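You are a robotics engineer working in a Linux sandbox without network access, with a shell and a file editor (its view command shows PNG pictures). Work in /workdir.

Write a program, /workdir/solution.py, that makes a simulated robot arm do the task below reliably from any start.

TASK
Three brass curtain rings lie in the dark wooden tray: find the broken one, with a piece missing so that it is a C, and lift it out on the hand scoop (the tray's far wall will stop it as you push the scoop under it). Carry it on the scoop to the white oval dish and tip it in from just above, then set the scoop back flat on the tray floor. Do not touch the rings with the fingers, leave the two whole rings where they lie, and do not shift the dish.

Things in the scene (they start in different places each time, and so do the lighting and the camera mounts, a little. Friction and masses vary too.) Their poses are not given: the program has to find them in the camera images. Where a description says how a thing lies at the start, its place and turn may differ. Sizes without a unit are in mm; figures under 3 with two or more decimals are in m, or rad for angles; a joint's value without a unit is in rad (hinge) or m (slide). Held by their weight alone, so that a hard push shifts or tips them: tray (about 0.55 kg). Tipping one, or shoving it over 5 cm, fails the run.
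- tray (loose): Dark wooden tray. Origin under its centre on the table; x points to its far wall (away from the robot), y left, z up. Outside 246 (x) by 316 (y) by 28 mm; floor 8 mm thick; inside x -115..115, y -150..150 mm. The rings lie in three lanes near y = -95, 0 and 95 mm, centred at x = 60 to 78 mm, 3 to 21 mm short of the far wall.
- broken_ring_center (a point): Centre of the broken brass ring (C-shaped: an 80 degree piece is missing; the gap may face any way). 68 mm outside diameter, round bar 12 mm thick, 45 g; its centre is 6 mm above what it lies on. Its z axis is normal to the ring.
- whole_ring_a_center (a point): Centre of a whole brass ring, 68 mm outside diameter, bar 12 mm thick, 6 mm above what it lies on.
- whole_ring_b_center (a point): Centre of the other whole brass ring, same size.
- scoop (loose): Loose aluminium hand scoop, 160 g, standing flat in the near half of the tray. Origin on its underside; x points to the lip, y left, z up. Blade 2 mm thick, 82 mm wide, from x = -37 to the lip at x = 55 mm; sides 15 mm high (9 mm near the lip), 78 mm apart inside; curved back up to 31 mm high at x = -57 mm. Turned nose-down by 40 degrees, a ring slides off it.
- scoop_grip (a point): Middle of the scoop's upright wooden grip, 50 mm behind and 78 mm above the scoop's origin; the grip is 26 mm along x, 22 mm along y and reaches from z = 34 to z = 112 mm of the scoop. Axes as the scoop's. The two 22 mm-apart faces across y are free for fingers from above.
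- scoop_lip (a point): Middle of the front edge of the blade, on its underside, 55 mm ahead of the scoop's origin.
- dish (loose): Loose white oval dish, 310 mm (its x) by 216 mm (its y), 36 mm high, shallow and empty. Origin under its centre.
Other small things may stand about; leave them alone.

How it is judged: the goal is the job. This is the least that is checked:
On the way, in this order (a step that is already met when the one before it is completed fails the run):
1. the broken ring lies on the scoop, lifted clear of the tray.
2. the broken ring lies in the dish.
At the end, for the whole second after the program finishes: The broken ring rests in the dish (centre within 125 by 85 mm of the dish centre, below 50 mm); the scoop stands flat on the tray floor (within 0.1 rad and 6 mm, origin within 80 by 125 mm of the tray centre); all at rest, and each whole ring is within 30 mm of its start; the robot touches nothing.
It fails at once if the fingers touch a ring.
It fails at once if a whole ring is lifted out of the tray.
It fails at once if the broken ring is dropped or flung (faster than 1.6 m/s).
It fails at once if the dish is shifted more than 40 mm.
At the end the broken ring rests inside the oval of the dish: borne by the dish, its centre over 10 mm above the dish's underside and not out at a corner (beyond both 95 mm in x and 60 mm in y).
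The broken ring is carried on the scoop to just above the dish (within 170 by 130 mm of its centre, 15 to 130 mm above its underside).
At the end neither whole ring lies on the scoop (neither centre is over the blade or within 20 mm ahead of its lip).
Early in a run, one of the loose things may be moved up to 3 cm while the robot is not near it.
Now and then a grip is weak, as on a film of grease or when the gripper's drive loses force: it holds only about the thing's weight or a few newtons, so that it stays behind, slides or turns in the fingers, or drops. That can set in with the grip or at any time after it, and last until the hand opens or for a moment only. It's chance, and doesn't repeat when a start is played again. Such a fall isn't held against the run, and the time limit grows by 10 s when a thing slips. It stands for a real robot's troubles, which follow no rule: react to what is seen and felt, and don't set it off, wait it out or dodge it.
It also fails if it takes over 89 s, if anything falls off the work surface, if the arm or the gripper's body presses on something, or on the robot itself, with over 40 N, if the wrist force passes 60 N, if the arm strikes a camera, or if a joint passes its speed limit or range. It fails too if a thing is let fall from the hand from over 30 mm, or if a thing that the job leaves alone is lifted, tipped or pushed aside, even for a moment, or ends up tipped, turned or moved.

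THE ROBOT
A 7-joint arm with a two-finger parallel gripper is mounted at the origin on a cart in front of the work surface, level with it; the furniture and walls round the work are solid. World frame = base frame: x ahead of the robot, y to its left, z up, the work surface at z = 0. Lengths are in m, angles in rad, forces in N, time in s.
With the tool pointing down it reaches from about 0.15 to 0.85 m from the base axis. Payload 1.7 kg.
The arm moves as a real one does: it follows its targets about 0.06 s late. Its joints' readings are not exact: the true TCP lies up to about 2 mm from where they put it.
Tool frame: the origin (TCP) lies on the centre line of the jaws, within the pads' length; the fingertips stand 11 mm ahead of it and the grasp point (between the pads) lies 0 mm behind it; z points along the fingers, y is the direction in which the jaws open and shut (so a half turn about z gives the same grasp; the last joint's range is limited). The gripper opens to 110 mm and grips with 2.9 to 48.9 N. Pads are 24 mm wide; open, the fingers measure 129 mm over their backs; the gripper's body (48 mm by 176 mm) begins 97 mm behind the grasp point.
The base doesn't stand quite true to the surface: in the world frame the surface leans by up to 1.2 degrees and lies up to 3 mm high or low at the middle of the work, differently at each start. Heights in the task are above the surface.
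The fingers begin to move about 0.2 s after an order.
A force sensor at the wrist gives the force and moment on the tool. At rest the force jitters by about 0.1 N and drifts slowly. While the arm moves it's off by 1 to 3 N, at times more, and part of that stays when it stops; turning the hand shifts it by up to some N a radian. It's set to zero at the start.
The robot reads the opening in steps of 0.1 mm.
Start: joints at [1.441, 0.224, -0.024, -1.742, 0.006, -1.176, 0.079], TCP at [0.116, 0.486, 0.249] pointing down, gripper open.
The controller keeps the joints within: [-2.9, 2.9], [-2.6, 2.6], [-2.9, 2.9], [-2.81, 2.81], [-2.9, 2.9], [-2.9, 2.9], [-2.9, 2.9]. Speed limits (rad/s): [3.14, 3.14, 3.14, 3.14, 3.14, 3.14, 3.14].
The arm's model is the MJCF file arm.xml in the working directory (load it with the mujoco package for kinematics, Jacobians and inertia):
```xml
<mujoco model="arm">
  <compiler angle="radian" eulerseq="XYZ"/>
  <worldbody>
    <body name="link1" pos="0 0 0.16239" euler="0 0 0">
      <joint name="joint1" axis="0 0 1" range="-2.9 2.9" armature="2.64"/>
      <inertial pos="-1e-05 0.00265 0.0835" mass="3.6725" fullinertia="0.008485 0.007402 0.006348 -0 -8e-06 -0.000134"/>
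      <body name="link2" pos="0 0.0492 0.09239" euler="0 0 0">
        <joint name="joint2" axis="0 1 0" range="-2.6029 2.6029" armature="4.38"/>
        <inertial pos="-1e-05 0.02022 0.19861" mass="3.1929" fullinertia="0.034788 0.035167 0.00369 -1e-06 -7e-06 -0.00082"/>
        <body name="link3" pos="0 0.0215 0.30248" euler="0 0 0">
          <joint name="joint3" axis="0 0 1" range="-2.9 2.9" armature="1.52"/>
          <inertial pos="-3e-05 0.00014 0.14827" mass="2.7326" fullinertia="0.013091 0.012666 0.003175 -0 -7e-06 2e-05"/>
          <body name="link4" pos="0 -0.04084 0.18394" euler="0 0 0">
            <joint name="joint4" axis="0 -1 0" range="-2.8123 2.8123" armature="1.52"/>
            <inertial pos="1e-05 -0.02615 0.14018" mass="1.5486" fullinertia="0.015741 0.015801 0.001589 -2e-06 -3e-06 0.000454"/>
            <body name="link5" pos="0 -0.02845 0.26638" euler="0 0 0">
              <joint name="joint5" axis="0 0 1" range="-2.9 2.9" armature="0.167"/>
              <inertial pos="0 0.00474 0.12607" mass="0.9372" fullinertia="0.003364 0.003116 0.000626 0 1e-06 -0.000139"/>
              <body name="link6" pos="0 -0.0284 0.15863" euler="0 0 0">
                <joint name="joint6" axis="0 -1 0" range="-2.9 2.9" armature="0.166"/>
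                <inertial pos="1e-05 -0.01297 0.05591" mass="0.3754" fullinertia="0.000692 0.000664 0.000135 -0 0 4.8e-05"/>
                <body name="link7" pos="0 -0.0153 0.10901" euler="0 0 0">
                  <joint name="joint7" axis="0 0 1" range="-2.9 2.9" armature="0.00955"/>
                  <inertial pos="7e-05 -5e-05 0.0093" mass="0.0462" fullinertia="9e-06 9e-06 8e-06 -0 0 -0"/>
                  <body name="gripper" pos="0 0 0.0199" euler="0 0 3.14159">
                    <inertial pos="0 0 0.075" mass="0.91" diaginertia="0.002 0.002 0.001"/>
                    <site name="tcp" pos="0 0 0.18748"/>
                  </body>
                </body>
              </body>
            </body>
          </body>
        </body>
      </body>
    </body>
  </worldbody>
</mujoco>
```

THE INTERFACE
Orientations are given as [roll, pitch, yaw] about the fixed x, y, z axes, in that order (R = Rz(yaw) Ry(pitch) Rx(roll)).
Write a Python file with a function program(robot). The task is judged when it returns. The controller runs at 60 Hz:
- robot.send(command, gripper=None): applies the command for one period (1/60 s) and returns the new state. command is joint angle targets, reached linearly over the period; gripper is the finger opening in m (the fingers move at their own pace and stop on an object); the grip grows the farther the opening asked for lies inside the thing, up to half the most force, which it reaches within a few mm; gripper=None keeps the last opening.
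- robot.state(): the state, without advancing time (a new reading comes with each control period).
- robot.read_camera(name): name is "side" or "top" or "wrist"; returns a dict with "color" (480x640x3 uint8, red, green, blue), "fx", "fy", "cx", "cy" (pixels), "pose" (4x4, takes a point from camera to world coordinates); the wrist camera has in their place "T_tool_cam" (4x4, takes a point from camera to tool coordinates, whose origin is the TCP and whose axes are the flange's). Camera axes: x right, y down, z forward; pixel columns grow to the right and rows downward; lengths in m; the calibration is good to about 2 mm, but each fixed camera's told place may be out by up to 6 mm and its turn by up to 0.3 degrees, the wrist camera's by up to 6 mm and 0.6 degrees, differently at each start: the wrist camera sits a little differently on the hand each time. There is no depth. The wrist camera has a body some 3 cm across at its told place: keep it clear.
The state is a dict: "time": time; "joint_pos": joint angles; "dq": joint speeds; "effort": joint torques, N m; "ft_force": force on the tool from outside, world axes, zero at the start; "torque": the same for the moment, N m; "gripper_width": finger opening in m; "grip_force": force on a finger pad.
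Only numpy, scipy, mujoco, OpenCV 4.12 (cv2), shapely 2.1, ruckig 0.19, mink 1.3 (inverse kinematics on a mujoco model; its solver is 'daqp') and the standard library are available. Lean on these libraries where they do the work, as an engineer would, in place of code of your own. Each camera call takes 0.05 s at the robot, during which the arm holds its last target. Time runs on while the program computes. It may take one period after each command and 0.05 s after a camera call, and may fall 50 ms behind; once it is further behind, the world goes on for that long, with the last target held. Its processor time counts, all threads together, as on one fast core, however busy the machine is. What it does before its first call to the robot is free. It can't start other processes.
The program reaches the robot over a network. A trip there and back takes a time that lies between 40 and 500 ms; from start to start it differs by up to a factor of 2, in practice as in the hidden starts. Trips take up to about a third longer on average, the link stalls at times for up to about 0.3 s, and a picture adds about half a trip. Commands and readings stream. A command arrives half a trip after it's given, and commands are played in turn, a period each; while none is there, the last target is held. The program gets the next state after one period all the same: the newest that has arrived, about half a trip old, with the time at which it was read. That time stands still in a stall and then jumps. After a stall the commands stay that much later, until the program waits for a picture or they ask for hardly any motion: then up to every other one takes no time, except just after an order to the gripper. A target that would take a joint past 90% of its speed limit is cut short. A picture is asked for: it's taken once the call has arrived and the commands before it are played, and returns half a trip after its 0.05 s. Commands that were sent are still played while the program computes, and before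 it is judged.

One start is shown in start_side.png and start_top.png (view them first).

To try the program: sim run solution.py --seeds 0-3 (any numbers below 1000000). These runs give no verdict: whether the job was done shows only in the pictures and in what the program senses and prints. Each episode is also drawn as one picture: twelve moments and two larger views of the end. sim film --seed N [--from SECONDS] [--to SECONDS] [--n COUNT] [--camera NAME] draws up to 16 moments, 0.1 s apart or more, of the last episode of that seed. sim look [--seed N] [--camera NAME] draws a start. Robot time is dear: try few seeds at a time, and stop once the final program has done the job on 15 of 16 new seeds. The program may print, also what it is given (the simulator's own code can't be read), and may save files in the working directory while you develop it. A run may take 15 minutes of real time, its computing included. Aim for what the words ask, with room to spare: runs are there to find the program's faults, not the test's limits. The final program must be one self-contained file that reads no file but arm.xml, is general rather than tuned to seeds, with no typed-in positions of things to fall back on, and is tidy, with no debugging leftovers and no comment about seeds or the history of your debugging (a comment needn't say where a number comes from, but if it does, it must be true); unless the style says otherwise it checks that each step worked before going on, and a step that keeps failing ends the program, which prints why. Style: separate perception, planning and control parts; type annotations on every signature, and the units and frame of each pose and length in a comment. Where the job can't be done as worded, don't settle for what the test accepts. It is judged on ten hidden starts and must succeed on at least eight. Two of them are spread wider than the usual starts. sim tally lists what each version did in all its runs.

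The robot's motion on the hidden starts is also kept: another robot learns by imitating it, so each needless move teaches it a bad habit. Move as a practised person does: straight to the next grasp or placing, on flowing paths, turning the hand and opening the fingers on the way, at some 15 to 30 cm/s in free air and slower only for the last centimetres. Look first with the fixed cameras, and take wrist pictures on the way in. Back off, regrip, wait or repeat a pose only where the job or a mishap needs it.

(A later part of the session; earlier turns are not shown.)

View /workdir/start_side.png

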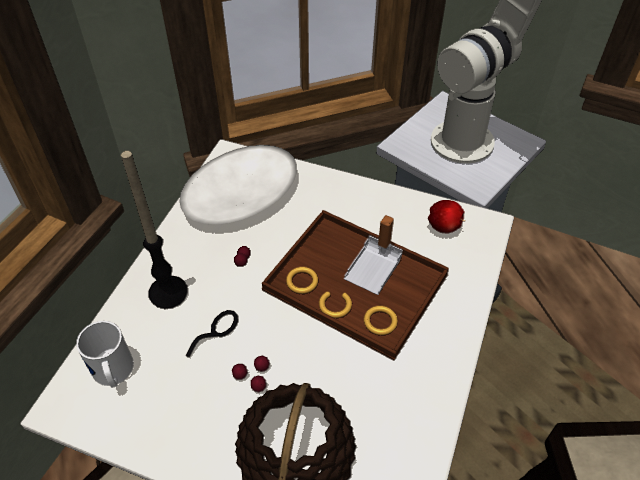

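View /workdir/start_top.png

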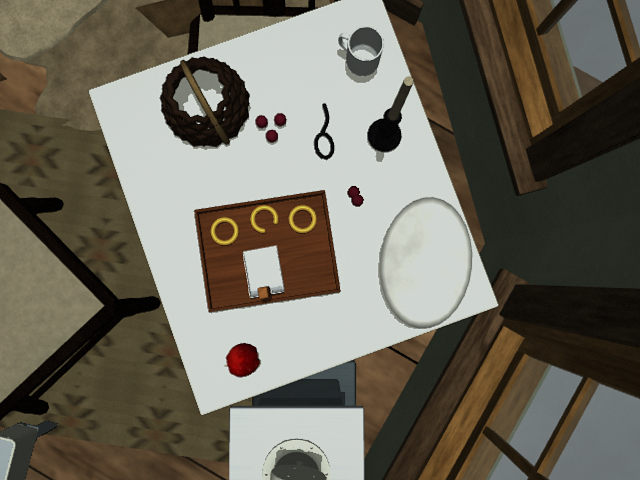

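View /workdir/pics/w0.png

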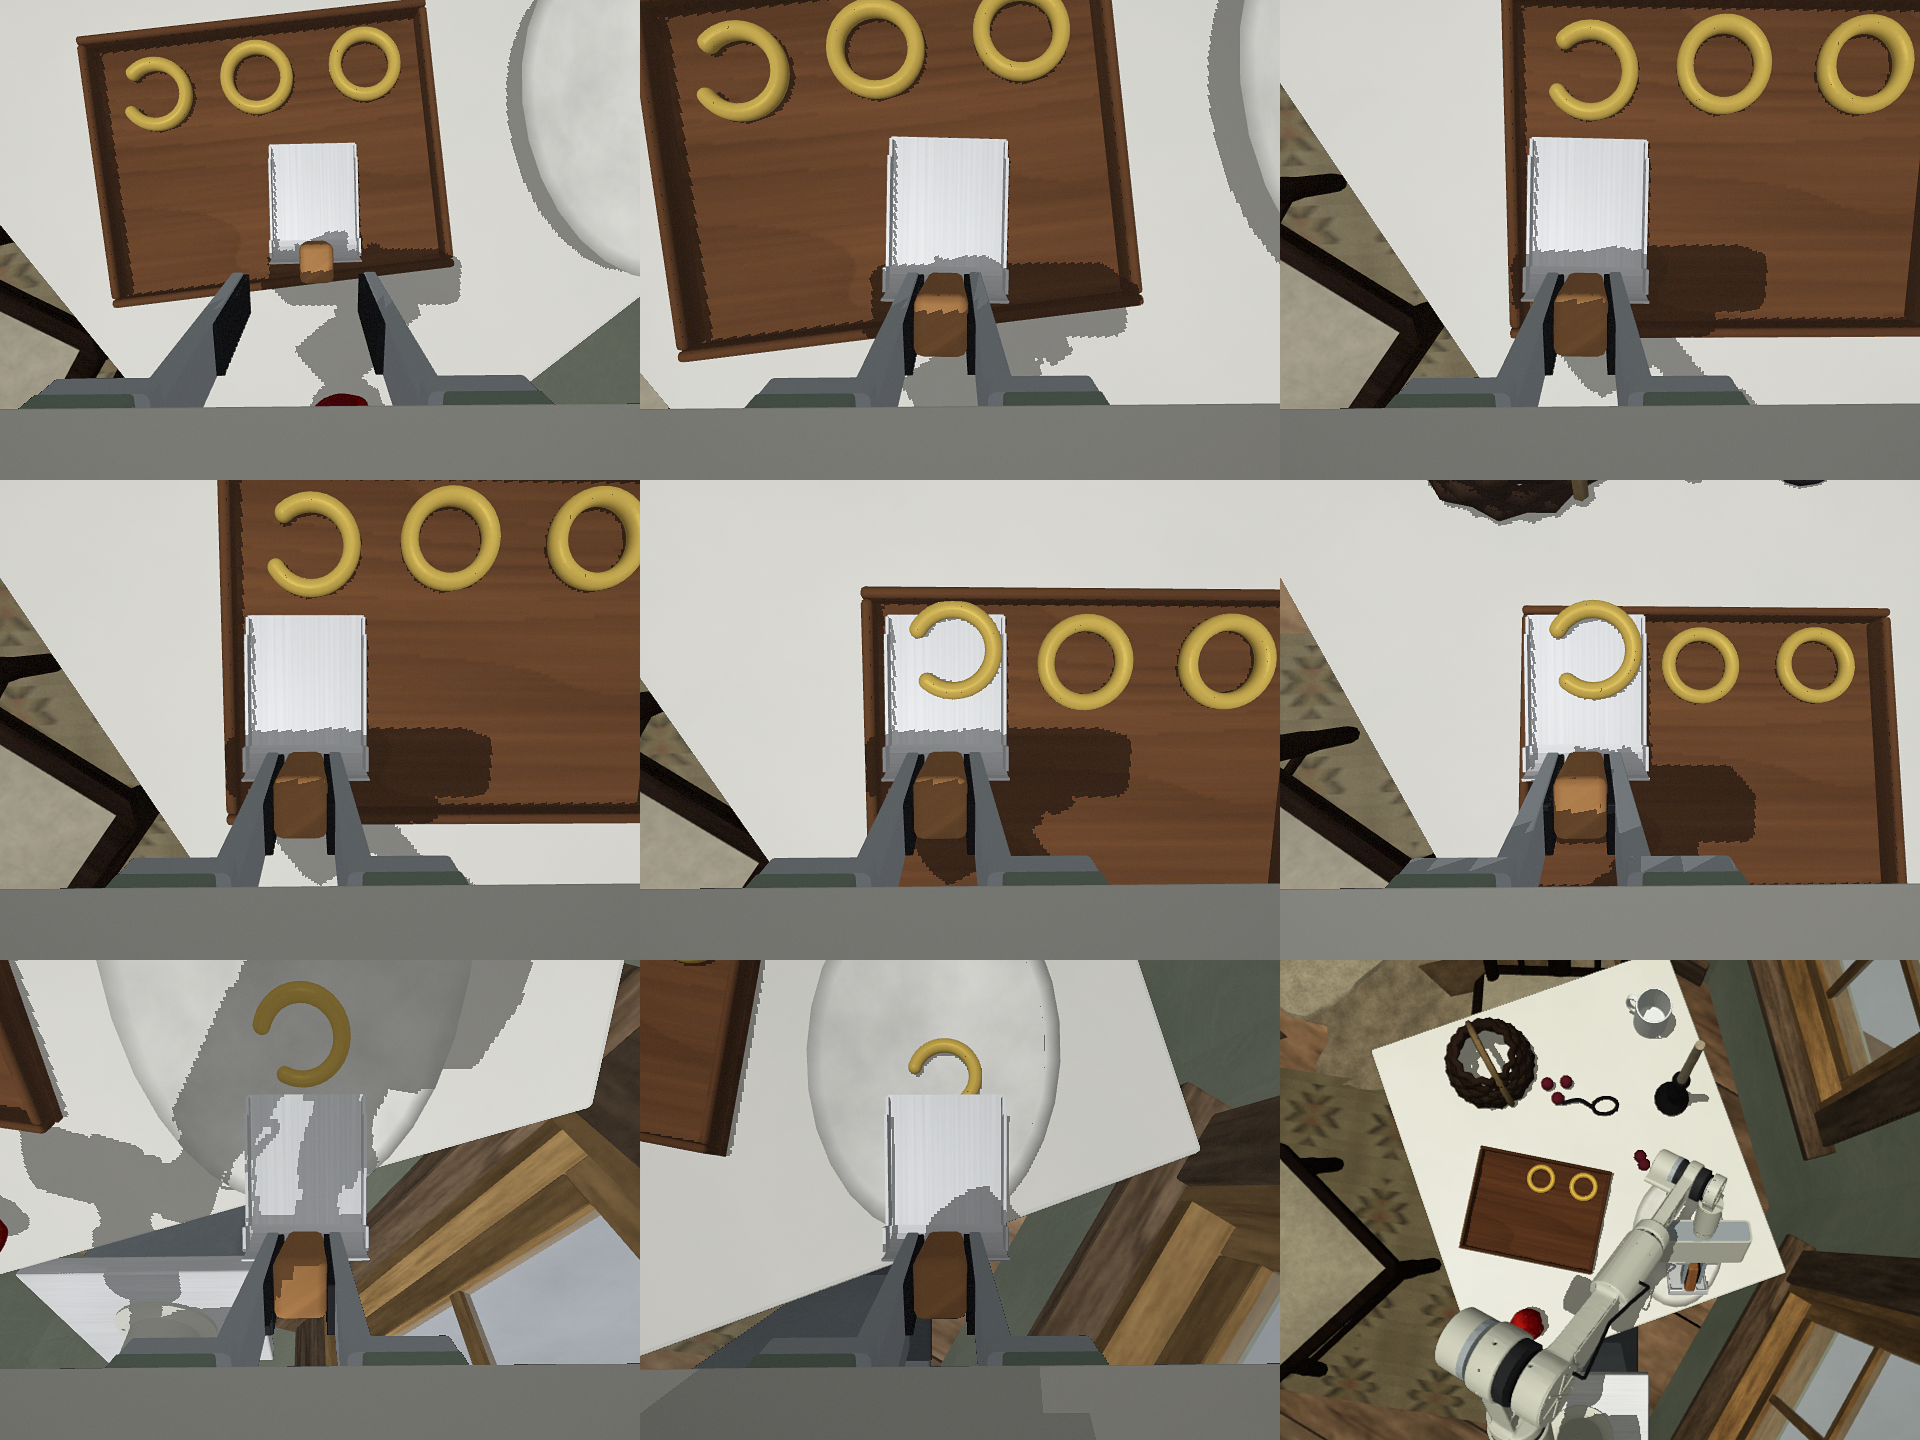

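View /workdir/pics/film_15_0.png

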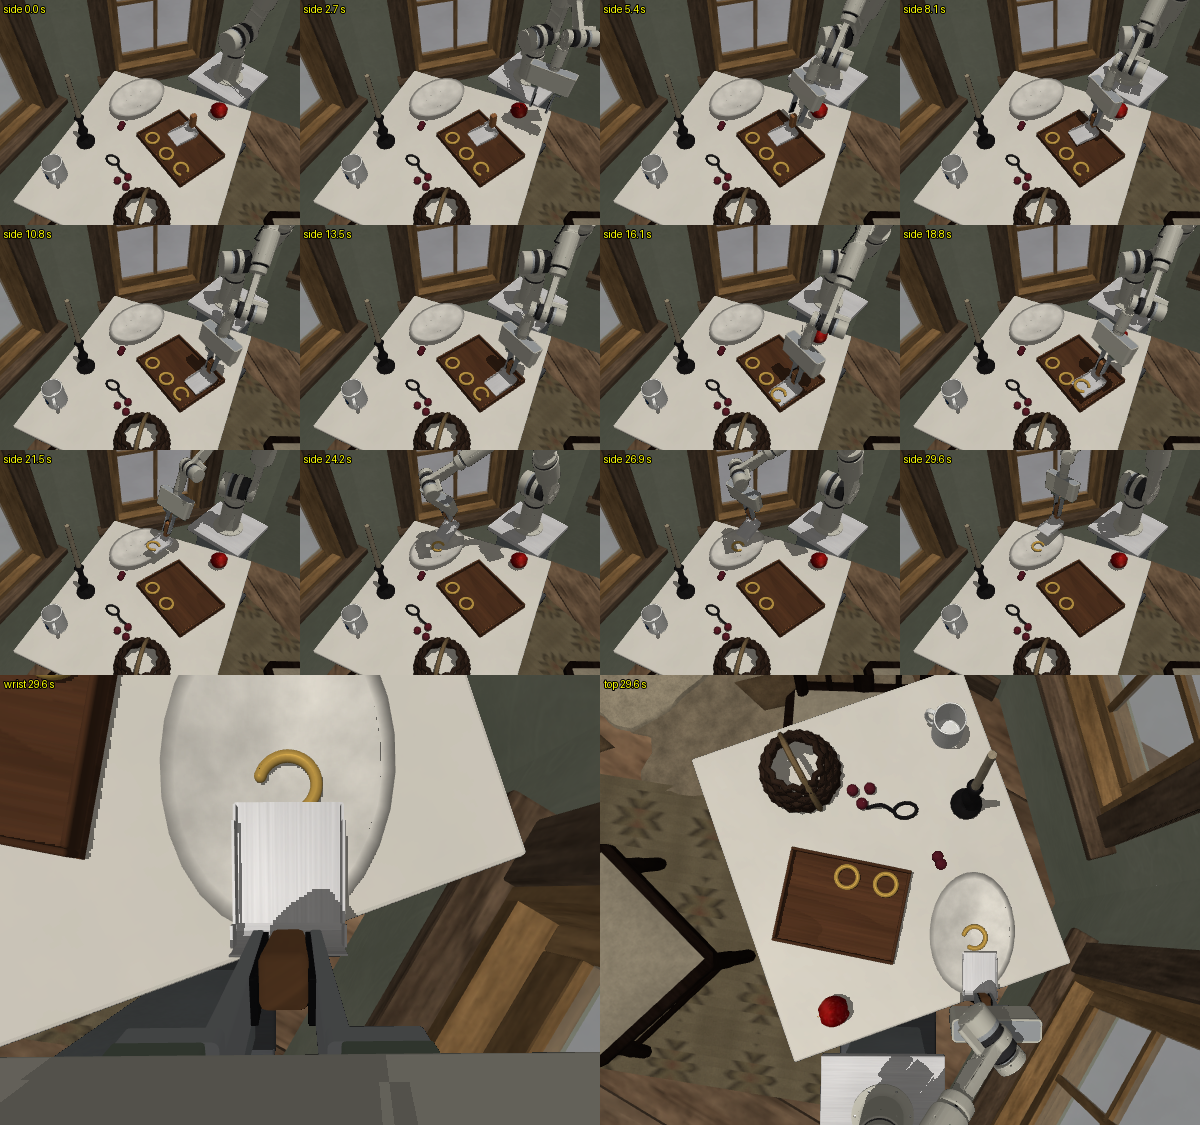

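View /workdir/pics/w1.png

View /workdir/pics/w2.png

```bash
cd /workdir; cat > v2.py <<'E'
import pickle,glob,cv2,numpy as np,mujoco
np.set_printoptions(precision=2,suppress=True,linewidth=200)
fs=sorted(glob.glob('logs/e*.pkl'))
for k,f in enumerate(fs[1:]):
    L,P=pickle.load(open(f,'rb'))
    for i in range(0,len(L)-10,10):
        tag,M,q,s=L[i]
        if tag in('close','lift','touch','rest','push','up'):
            F=np.mean([l[3]['ft_force'] for l in L[i:i+10]],0);T=np.mean([l[3]['torque'] for l in L[i:i+10]],0)
            print(f"{s['time']:6.2f} {tag:6s}",(M[:3,3]*1000).round(1),F,(T*100).round(0),round(s['gripper_width']*1000,1),round(s['grip_force'],1))
    im=[p[2]['color'][:,:,::-1] for p in P if p[1]=='wrist'][2]
    cv2.imwrite('pics/z.png',cv2.resize(im[100:420,190:430],None,fx=4,fy=4,interpolation=cv2.INTER_CUBIC))
E
python v2.py
```

View /workdir/pics/z.png

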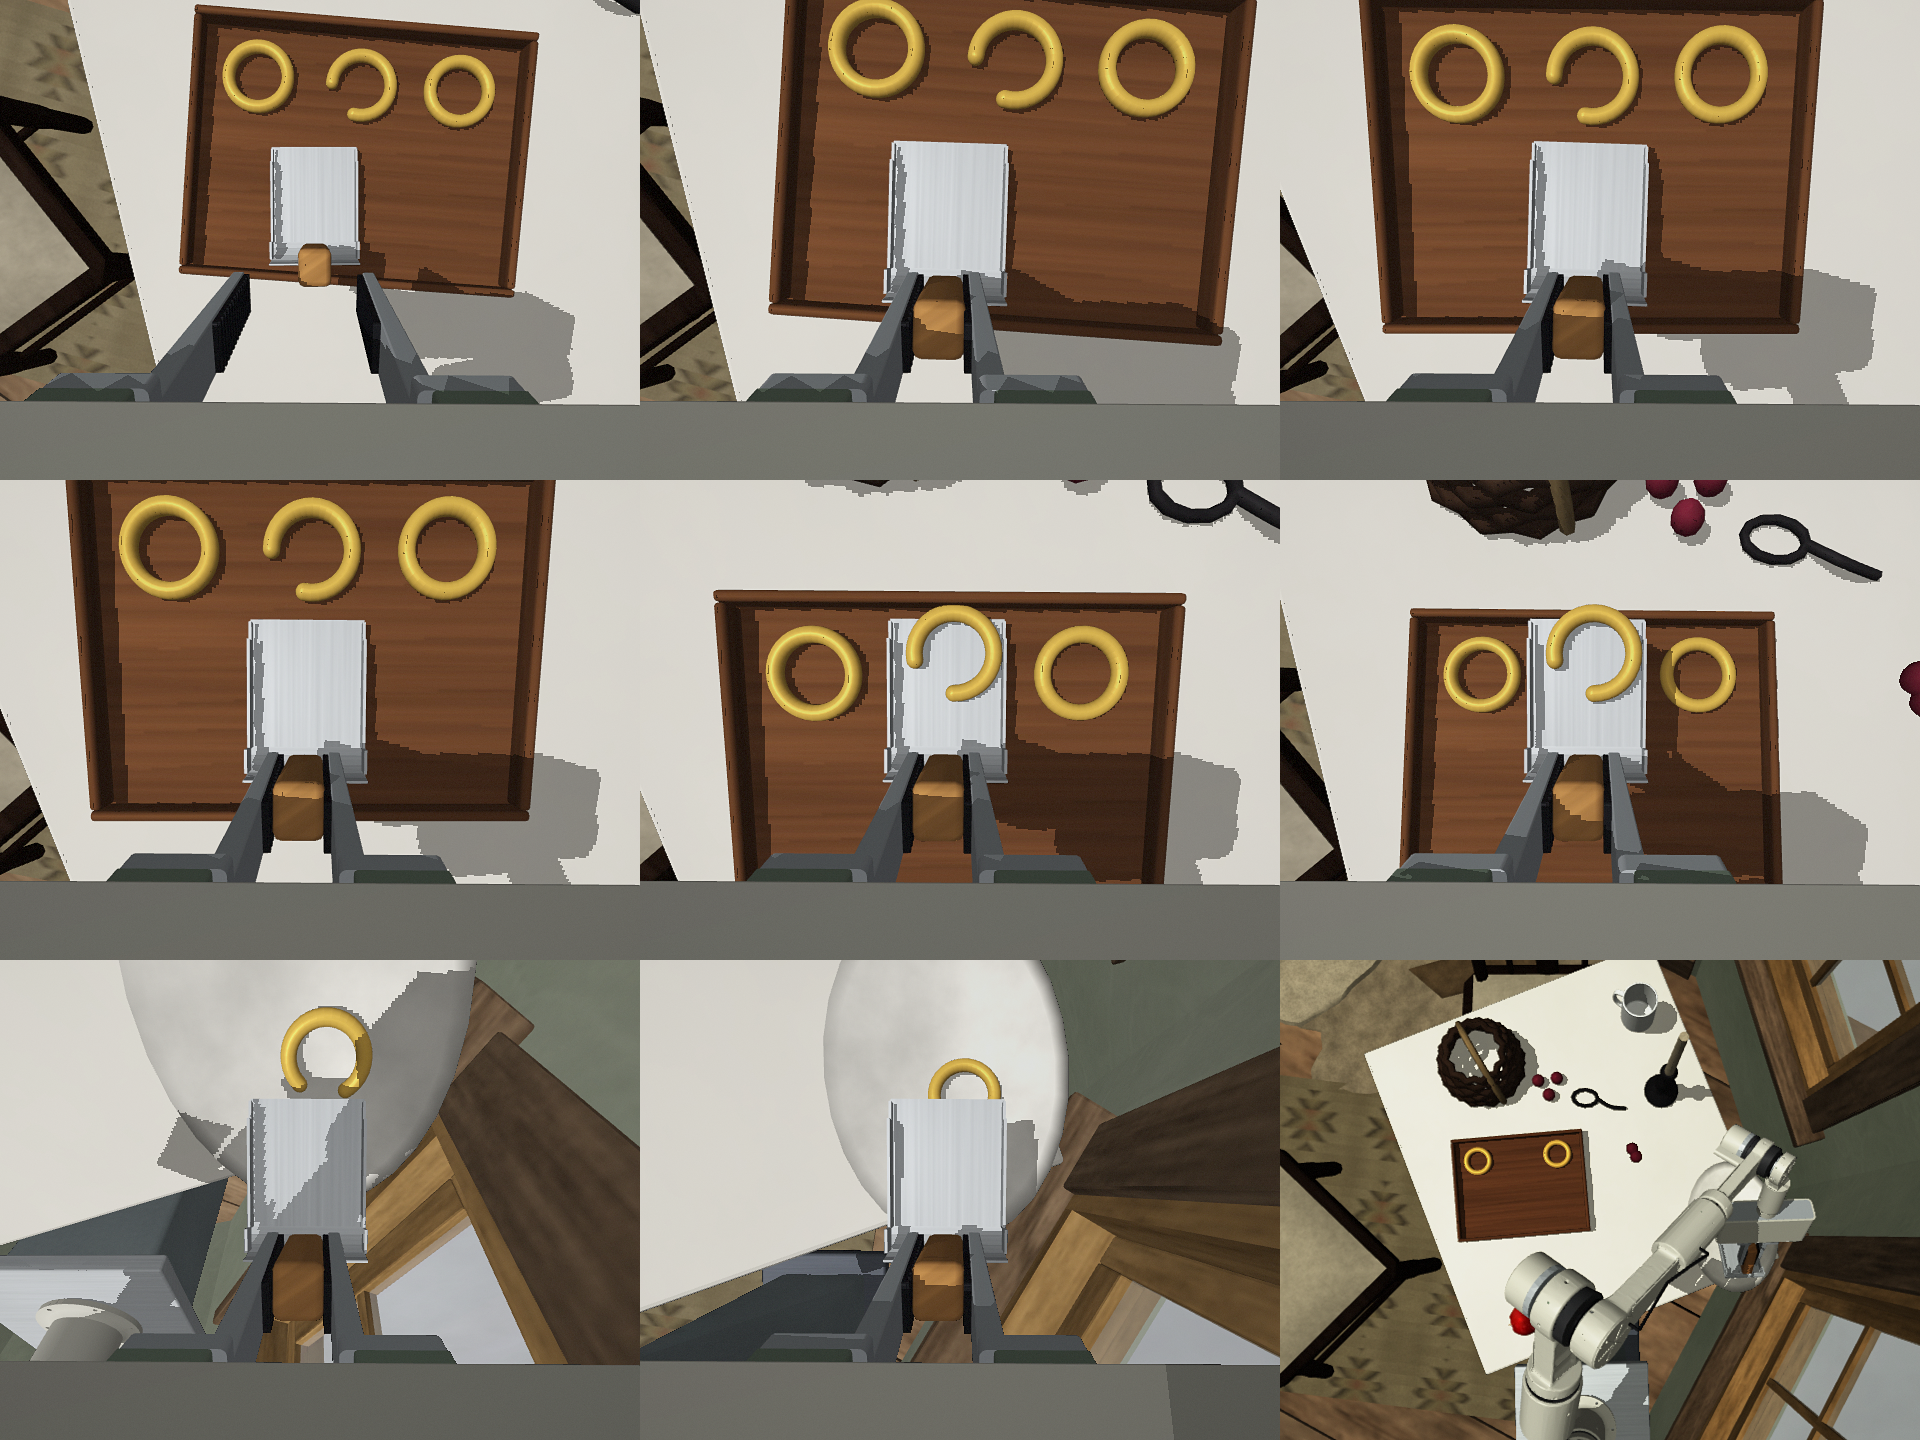

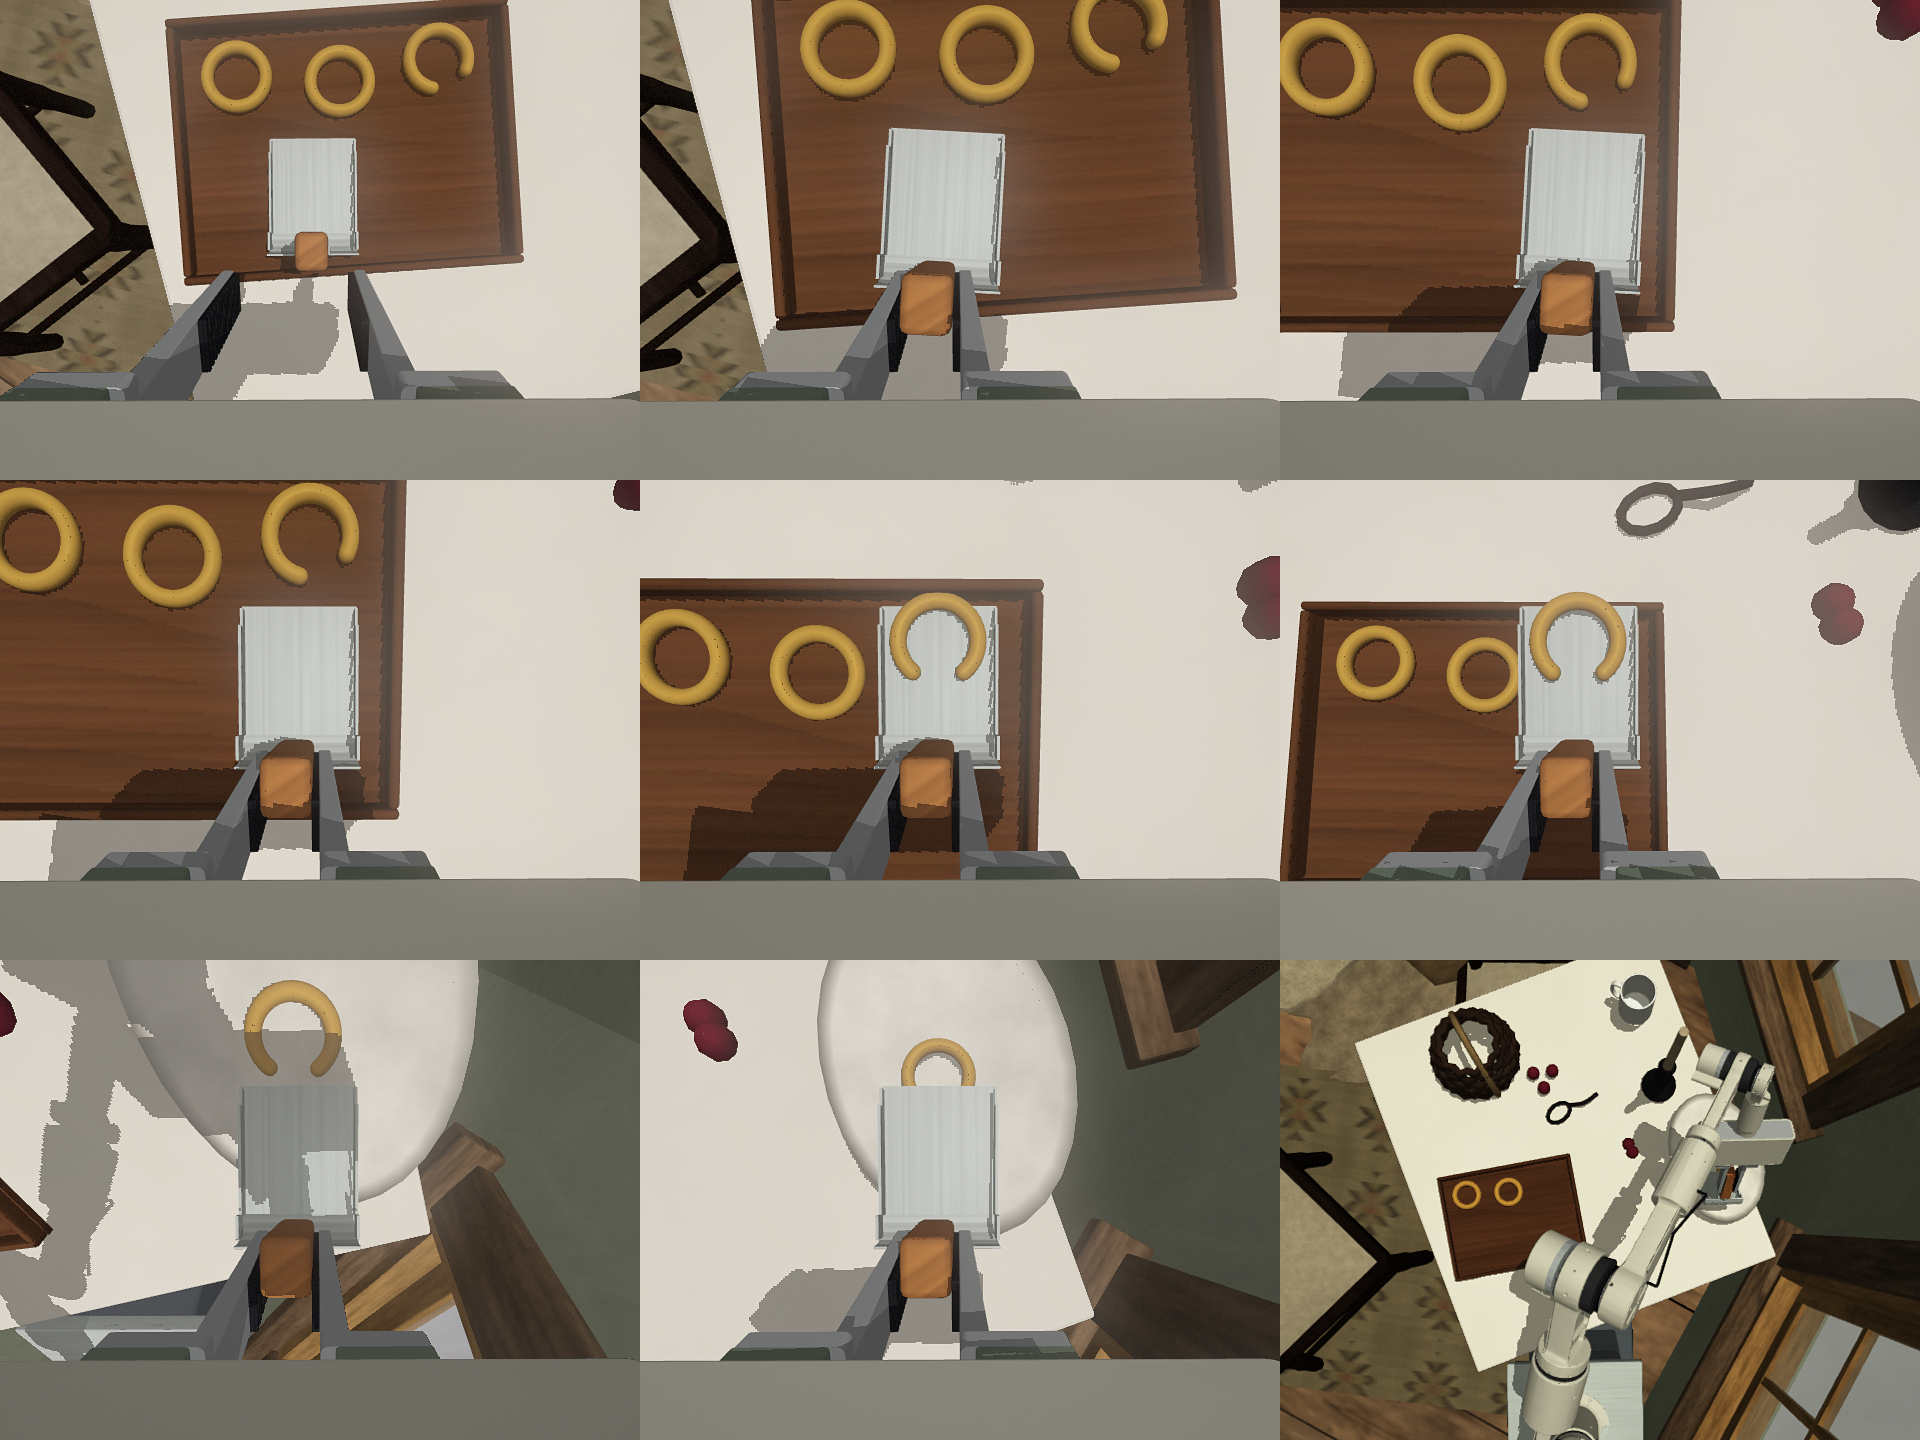

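```text
  6.34 close  [486.4 163.9  80. ] [-0.71 -0.6  -0.28] [-1. 14. -1.] 60.0 0.0
  6.52 close  [486.4 163.9  80. ] [-0.85 -0.62 -0.07] [-1. 13. -1.] 60.0 0.0
  6.68 close  [486.4 163.9  80. ] [-0.76 -0.68 -0.06] [-2. 14. -2.] 55.6 0.0
  6.87 close  [486.4 163.9  80. ] [-0.55 -0.52  0.02] [ 2. 13. -1.] 28.1 0.1
  7.03 close  [486.4 163.9  80. ] [-0.56 -0.36 -0.27] [ 6. 12. -1.] 22.1 24.2
  7.19 close  [486.4 163.9  80. ] [-0.59 -0.73  0.01] [-3. 10. -3.] 22.1 24.2
  7.74 lift   [486.4 163.9  81.2] [-0.7  -0.82 -0.01] [-5. 10. -3.] 22.1 24.2
  7.91 lift   [486.4 163.9  86.6] [-0.6  -0.56 -1.09] [-2. 18. -1.] 22.1 24.2
  8.07 lift   [486.4 163.9  91.4] [-0.79 -0.39 -1.29] [-2. 24. -1.] 22.1 24.2
  8.24 lift   [486.4 163.9  92. ] [-0.75 -0.39 -1.5 ] [-1. 21. -1.] 22.1 24.2
  8.41 lift   [486.4 163.9  92. ] [-0.38 -0.56 -1.56] [-2. 22.  0.] 22.1 24.2
 11.11 touch  [506.2 131.7  97.4] [-0.65 -0.51 -1.59] [ 1. 14. -1.] 22.1 24.2
 11.28 touch  [506.2 131.7  96.6] [-0.8  -0.56 -1.55] [-0. 14. -1.] 22.1 24.2
 11.44 touch  [506.2 131.7  95.7] [-0.81 -0.65 -1.51] [ 1. 14. -1.] 22.1 24.2
 11.62 touch  [506.2 131.7  94.9] [-0.7  -0.53 -1.52] [ 1. 14. -1.] 22.1 24.2
 11.78 touch  [506.2 131.7  94.1] [-0.42 -0.62 -1.24] [ 0. 15. -0.] 22.1 24.2
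 11.94 touch  [506.2 131.7  93.2] [-0.42 -0.66 -1.19] [-0. 14. -1.] 22.1 24.2
 12.12 touch  [506.2 131.7  92.4] [-0.3  -0.53 -1.37] [ 0. 14. -1.] 22.1 24.2
 12.28 touch  [506.2 131.7  91.6] [-0.42 -0.53 -1.31] [ 0. 15. -0.] 22.1 24.2
 12.44 touch  [506.2 131.7  90.7] [-0.39 -0.77 -1.36] [ 0. 14. -1.] 22.1 24.2
 12.61 touch  [506.2 131.7  89.9] [-0.55 -0.78 -1.19] [ 0. 15. -0.] 22.1 24.2
 12.78 touch  [506.2 131.7  89.1] [-0.7  -0.53 -1.11] [ 0. 14. -0.] 22.1 24.2
 12.94 touch  [506.2 131.7  88.2] [-0.58 -0.71 -1.28] [ 0. 14. -0.] 22.1 24.2
 13.11 touch  [506.2 131.7  87.4] [-0.65 -0.59 -1.16] [ 1. 14. -1.] 22.1 24.2
 13.28 touch  [506.2 131.7  86.6] [-0.77 -0.68 -0.92] [ 0. 12. -1.] 22.1 24.2
 13.45 touch  [506.2 131.7  85.7] [-1.21 -0.87  0.34] [ 2.  4. -1.] 22.1 24.2
 13.61 rest   [506.2 131.7  85.3] [-1.18 -0.97  1.57] [ 1. -7. -4.] 22.1 24.2
 13.78 rest   [506.2 131.7  85.3] [-1.   -1.37  2.64] [ -3. -18.  -7.] 21.9 24.3
 13.95 rest   [506.2 131.7  85.3] [-0.74 -1.5   2.67] [ -5. -27. -10.] 21.9 24.4
 14.12 rest   [506.2 131.7  85.3] [-0.63 -1.64  2.82] [-13. -34. -13.] 21.9 24.4
 14.66 push   [506.3 131.7  85.3] [-0.46 -1.47  2.7 ] [-11. -37. -13.] 21.9 24.4
 14.81 push   [507.1 131.7  85.3] [-0.53 -1.48  2.67] [-10. -38. -13.] 21.9 24.4
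 15.00 push   [509.  131.8  85.3] [-1.14 -1.13  3.08] [ -4. -31. -10.] 21.9 24.4
 15.16 push   [512.4 132.   85.3] [-1.76 -0.52  2.54] [ 8. -9. -1.] 21.9 24.5
 15.32 push   [517.2 132.3  85.3] [-1.52 -0.35  1.87] [ 9. -3.  0.] 21.9 24.4
 15.49 push   [523.5 132.6  85.3] [-1.51 -0.41  1.08] [ 7.  2. -1.] 21.9 24.4
 15.66 push   [531.  133.   85.3] [-1.26 -0.26  0.5 ] [ 6.  7. -0.] 21.9 24.4
 15.82 push   [539.4 133.4  85.3] [-1.09 -0.11  0.05] [ 4. 11. -0.] 21.9 24.4
 16.00 push   [548.2 133.9  85.3] [-1.34 -0.55 -0.32] [ 3. 13. -1.] 21.9 24.4
 16.17 push   [557.1 134.4  85.3] [-0.78 -0.68 -0.7 ] [ 3. 13. -0.] 21.9 24.4
 16.32 push   [565.6 134.8  85.3] [-0.75 -0.6  -0.94] [ 2. 14. -1.] 21.9 24.4
 16.48 push   [573.3 135.2  85.3] [-1.03 -0.8  -0.86] [ 2. 16. -1.] 21.9 24.4
 16.66 push   [579.8 135.6  85.3] [-1.35 -0.89 -1.08] [ 3. 18. -0.] 21.9 24.4
 16.79 push   [585.  135.8  85.3] [-1.01 -0.9  -1.19] [ 3. 17.  0.] 21.9 24.4
 17.00 push   [588.7 136.   85.3] [-0.71 -0.46 -1.52] [ 5. 14. -0.] 21.9 24.4
 17.15 push   [590.8 136.1  85.3] [-1.14 -0.42 -1.54] [ 2. 19. -1.] 21.9 24.4
 17.32 push   [591.8 136.2  85.3] [-1.09 -0.26 -1.37] [ 3. 17. -1.] 21.9 24.4
 17.49 push   [592.  136.2  85.3] [-0.86 -0.55 -1.37] [ 4. 18. -1.] 21.9 24.4
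 17.67 push   [592.  136.2  85.3] [-0.95 -0.6  -1.51] [ 3. 18. -1.] 21.9 24.4
 17.82 push   [592.  136.2  85.3] [-0.98 -0.5  -1.45] [ 3. 18. -1.] 21.9 24.4
 18.38 up     [591.9 136.2  85.4] [-1.03 -0.51 -1.41] [ 3. 19. -1.] 21.9 24.4
 18.52 up     [591.1 136.1  87. ] [-0.99 -0.46 -1.4 ] [ 3. 19. -0.] 21.9 24.4
 18.71 up     [588.7 136.   91.7] [-0.44 -0.19 -2.04] [ 1. 19. -1.] 21.9 24.4
 18.88 up     [584.8 135.8  99.2] [-0.44 -0.   -2.44] [ 0. 21. -1.] 21.9 24.4
 18.97 up     [580.2 135.6 108.5] [-0.76 -0.1  -2.05] [-0. 24. -1.] 21.9 24.4
 19.21 up     [575.7 135.3 117.7] [-0.33 -0.39 -2.14] [ 0. 24. -1.] 21.9 24.4
 19.37 up     [572.1 135.1 125.1] [-0.52 -0.45 -2.51] [ 0. 29. -0.] 21.9 24.4
 19.55 up     [570.  135.  129.6] [-0.72 -0.7  -2.16] [ 0. 33. -1.] 21.9 24.4
 19.72 up     [569.3 135.  131.1] [-0.8  -0.6  -1.78] [-0. 38.  0.] 21.9 24.4
 19.88 up     [569.3 135.  131.2] [-0.86 -0.35 -2.13] [-0. 39.  0.] 21.9 24.4
 20.04 up     [569.3 135.  131.2] [-0.8  -0.46 -2.24] [ 0. 40. -0.] 21.9 24.4
  6.65 close  [392.2 165.2  80. ] [-2.28 -0.09 -0.21] [-1. 15. -0.] 60.0 0.0
  6.82 close  [392.2 165.2  80. ] [-2.12  0.21 -0.1 ] [-1. 15. -0.] 60.0 0.0
  6.99 close  [392.2 165.2  80. ] [-2.02  0.17  0.  ] [-1. 15. -0.] 59.4 0.0
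  7.15 close  [392.2 165.2  80. ] [-2.03 -0.19  0.06] [-6. 14. -1.] 38.7 0.7
  7.33 close  [392.2 165.2  80. ] [-1.97 -0.25  0.09] [-8. 10. -2.] 22.5 23.9
  7.47 close  [392.2 165.2  80. ] [-2.   -0.46  0.74] [-13.   9.  -3.] 22.5 23.9
  8.11 lift   [392.2 165.2  81.2] [-1.93 -0.51  0.74] [-14.   9.  -3.] 22.5 23.9
  8.28 lift   [392.2 165.2  86.6] [-1.95 -0.25 -0.55] [-6. 17. -2.] 22.5 23.9
  8.45 lift   [392.2 165.2  91.4] [-2.37  0.29 -1.89] [-2. 27. -0.] 22.5 23.9
  8.62 lift   [392.2 165.2  92. ] [-2.21  0.15 -1.6 ] [-3. 24. -0.] 22.5 23.9
  8.78 lift   [392.2 165.2  92. ] [-2.3   0.14 -1.45] [-2. 25. -1.] 22.5 23.9
 11.57 touch  [434.8  39.   97.4] [-1.67  0.16 -1.38] [-2. 17.  0.] 22.5 23.9
 11.72 touch  [434.8  39.   96.6] [-1.78  0.09 -1.24] [-2. 17. -0.] 22.5 23.9
 11.91 touch  [434.8  39.   95.7] [-1.61 -0.23 -1.28] [-2. 16. -1.] 22.5 23.9
 12.07 touch  [434.8  39.   94.9] [-1.76 -0.07 -1.27] [-2. 16. -1.] 22.5 23.9
 12.24 touch  [434.8  39.   94.1] [-1.84 -0.06 -1.13] [-3. 17. -1.] 22.5 23.9
 12.41 touch  [434.8  39.   93.2] [-2.04 -0.12 -0.87] [-2. 16. -0.] 22.5 23.9
 12.57 touch  [434.8  39.   92.4] [-2.04  0.13 -0.71] [-2. 16.  0.] 22.5 23.9
 12.72 touch  [434.8  39.   91.6] [-2.09  0.13 -0.83] [-3. 16. -0.] 22.5 23.9
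 12.90 touch  [434.8  39.   90.7] [-1.95  0.06 -0.88] [-2. 16.  0.] 22.5 23.9
 13.07 touch  [434.8  39.   89.9] [-2.02  0.1  -0.88] [-2. 16.  0.] 22.5 23.9
 13.23 touch  [434.8  39.   89.1] [-1.89  0.21 -0.97] [-2. 16. -0.] 22.5 23.9
 13.41 touch  [434.8  39.   88.2] [-1.92  0.02 -0.96] [-2. 15. -0.] 22.5 23.9
 13.57 touch  [434.8  39.   87.4] [-1.8   0.07 -1.08] [-2. 16.  0.] 22.5 23.9
 13.73 touch  [434.8  39.   86.6] [-1.8   0.15 -1.07] [-1. 14.  0.] 22.5 23.9
 13.91 touch  [434.8  39.   85.7] [-1.97  0.12 -0.42] [-1.  9. -1.] 22.5 23.9
 14.07 touch  [434.8  39.   84.9] [-2.24  0.12  0.83] [-2.  3. -1.] 22.5 23.9
 14.24 rest   [434.8  39.   84.5] [-2.48  0.01  1.98] [-9. -9. -2.] 22.5 23.9
 14.41 rest   [434.8  39.   84.5] [-2.35 -0.55  2.13] [ -9. -23. -10.] 22.4 24.1
 14.57 rest   [434.8  39.   84.5] [-2.3  -0.65  2.57] [ -5. -27.  -9.] 21.9 24.4
 14.73 rest   [434.8  39.   84.5] [-1.84 -0.39  2.23] [ -3. -40. -10.] 21.9 24.4
 15.35 push   [434.9  39.   84.5] [-1.71 -0.66  2.42] [ -4. -38. -10.] 21.9 24.4
 15.52 push   [435.6  39.1  84.5] [-1.75 -0.66  2.34] [ -4. -39. -11.] 21.9 24.4
 15.68 push   [437.3  39.4  84.5] [-1.75 -0.59  2.16] [ -5. -40. -11.] 21.9 24.4
 15.84 push   [440.4  39.9  84.5] [-2.96 -0.43  2.63] [  3. -16.  -4.] 21.9 24.4
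 16.02 push   [444.9  40.6  84.5] [-2.99 -0.38  1.28] [ 7. -2.  0.] 21.9 24.4
 16.18 push   [450.7  41.6  84.5] [-2.6   0.11  0.24] [4. 6. 0.] 21.9 24.4
 16.35 push   [457.5  42.8  84.5] [-2.32 -0.11 -0.92] [ 0. 13. -0.] 21.9 24.4
 16.49 push   [465.2  44.   84.5] [-2.38  0.08 -1.47] [-3. 20. -0.] 21.9 24.4
 16.68 push   [473.3  45.4  84.5] [-2.34  0.05 -1.56] [-3. 21. -0.] 21.9 24.4
 16.85 push   [481.5  46.8  84.5] [-2.12 -0.08 -1.42] [-3. 21. -0.] 21.9 24.4
 17.01 push   [489.3  48.1  84.5] [-2.19  0.06 -1.64] [-4. 21. -0.] 21.9 24.4
 17.18 push   [496.4  49.3  84.5] [-2.14 -0.03 -2.04] [-3. 24. -0.] 21.9 24.4
 17.35 push   [502.4  50.3  84.5] [-2.07 -0.18 -2.12] [-3. 26.  0.] 21.9 24.4
 17.49 push   [507.1  51.1  84.5] [-2.23  0.06 -2.01] [-3. 25. -1.] 21.9 24.4
 17.68 push   [510.5  51.6  84.5] [-2.16  0.38 -1.91] [-3. 25.  0.] 21.9 24.4
 17.84 push   [512.5  52.   84.5] [-2.02  0.28 -1.7 ] [-3. 25.  0.] 21.9 24.4
 18.02 push   [513.4  52.1  84.5] [-2.1   0.01 -1.79] [-4. 25. -0.] 21.9 24.4
 18.18 push   [513.5  52.1  84.5] [-2.07 -0.28 -1.69] [-4. 25. -1.] 21.9 24.4
 18.35 push   [513.5  52.1  84.5] [-2.14 -0.32 -1.58] [-4. 24. -1.] 21.9 24.4
 18.52 push   [513.5  52.1  84.5] [-2.3  -0.28 -1.6 ] [-4. 24. -1.] 21.9 24.4
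 19.14 up     [513.5  52.1  84.6] [-2.22 -0.33 -1.7 ] [-4. 24. -1.] 21.9 24.4
 19.31 up     [512.7  52.   86.2] [-2.25 -0.32 -1.68] [-4. 24. -1.] 21.9 24.4
 19.47 up     [510.3  51.6  90.9] [-2.2  -0.42 -1.82] [-4. 25. -1.] 21.9 24.4
 19.64 up     [506.5  51.   98.7] [-2.15 -0.42 -1.88] [-3. 23. -1.] 21.9 24.4
 19.80 up     [501.9  50.2 108.1] [-1.68 -0.18 -2.17] [-4. 26. -1.] 21.9 24.4
 19.98 up     [497.4  49.4 117.5] [-2.45  0.13 -2.14] [-4. 30.  0.] 21.9 24.4
 20.14 up     [493.9  48.9 125. ] [-2.14  0.44 -1.84] [-6. 34. -0.] 21.9 24.4
 20.31 up     [491.8  48.5 129.5] [-1.93  0.13 -2.37] [-6. 38.  0.] 21.9 24.4
 20.48 up     [491.1  48.4 131.1] [-2.06 -0.32 -1.98] [-7. 40. -0.] 21.9 24.4
 20.64 up     [491.1  48.4 131.2] [-2.27 -0.41 -1.74] [-7. 41. -1.] 21.9 24.4
 20.81 up     [491.1  48.4 131.2] [-2.26 -0.45 -1.88] [-7. 41. -1.] 21.9 24.4
```

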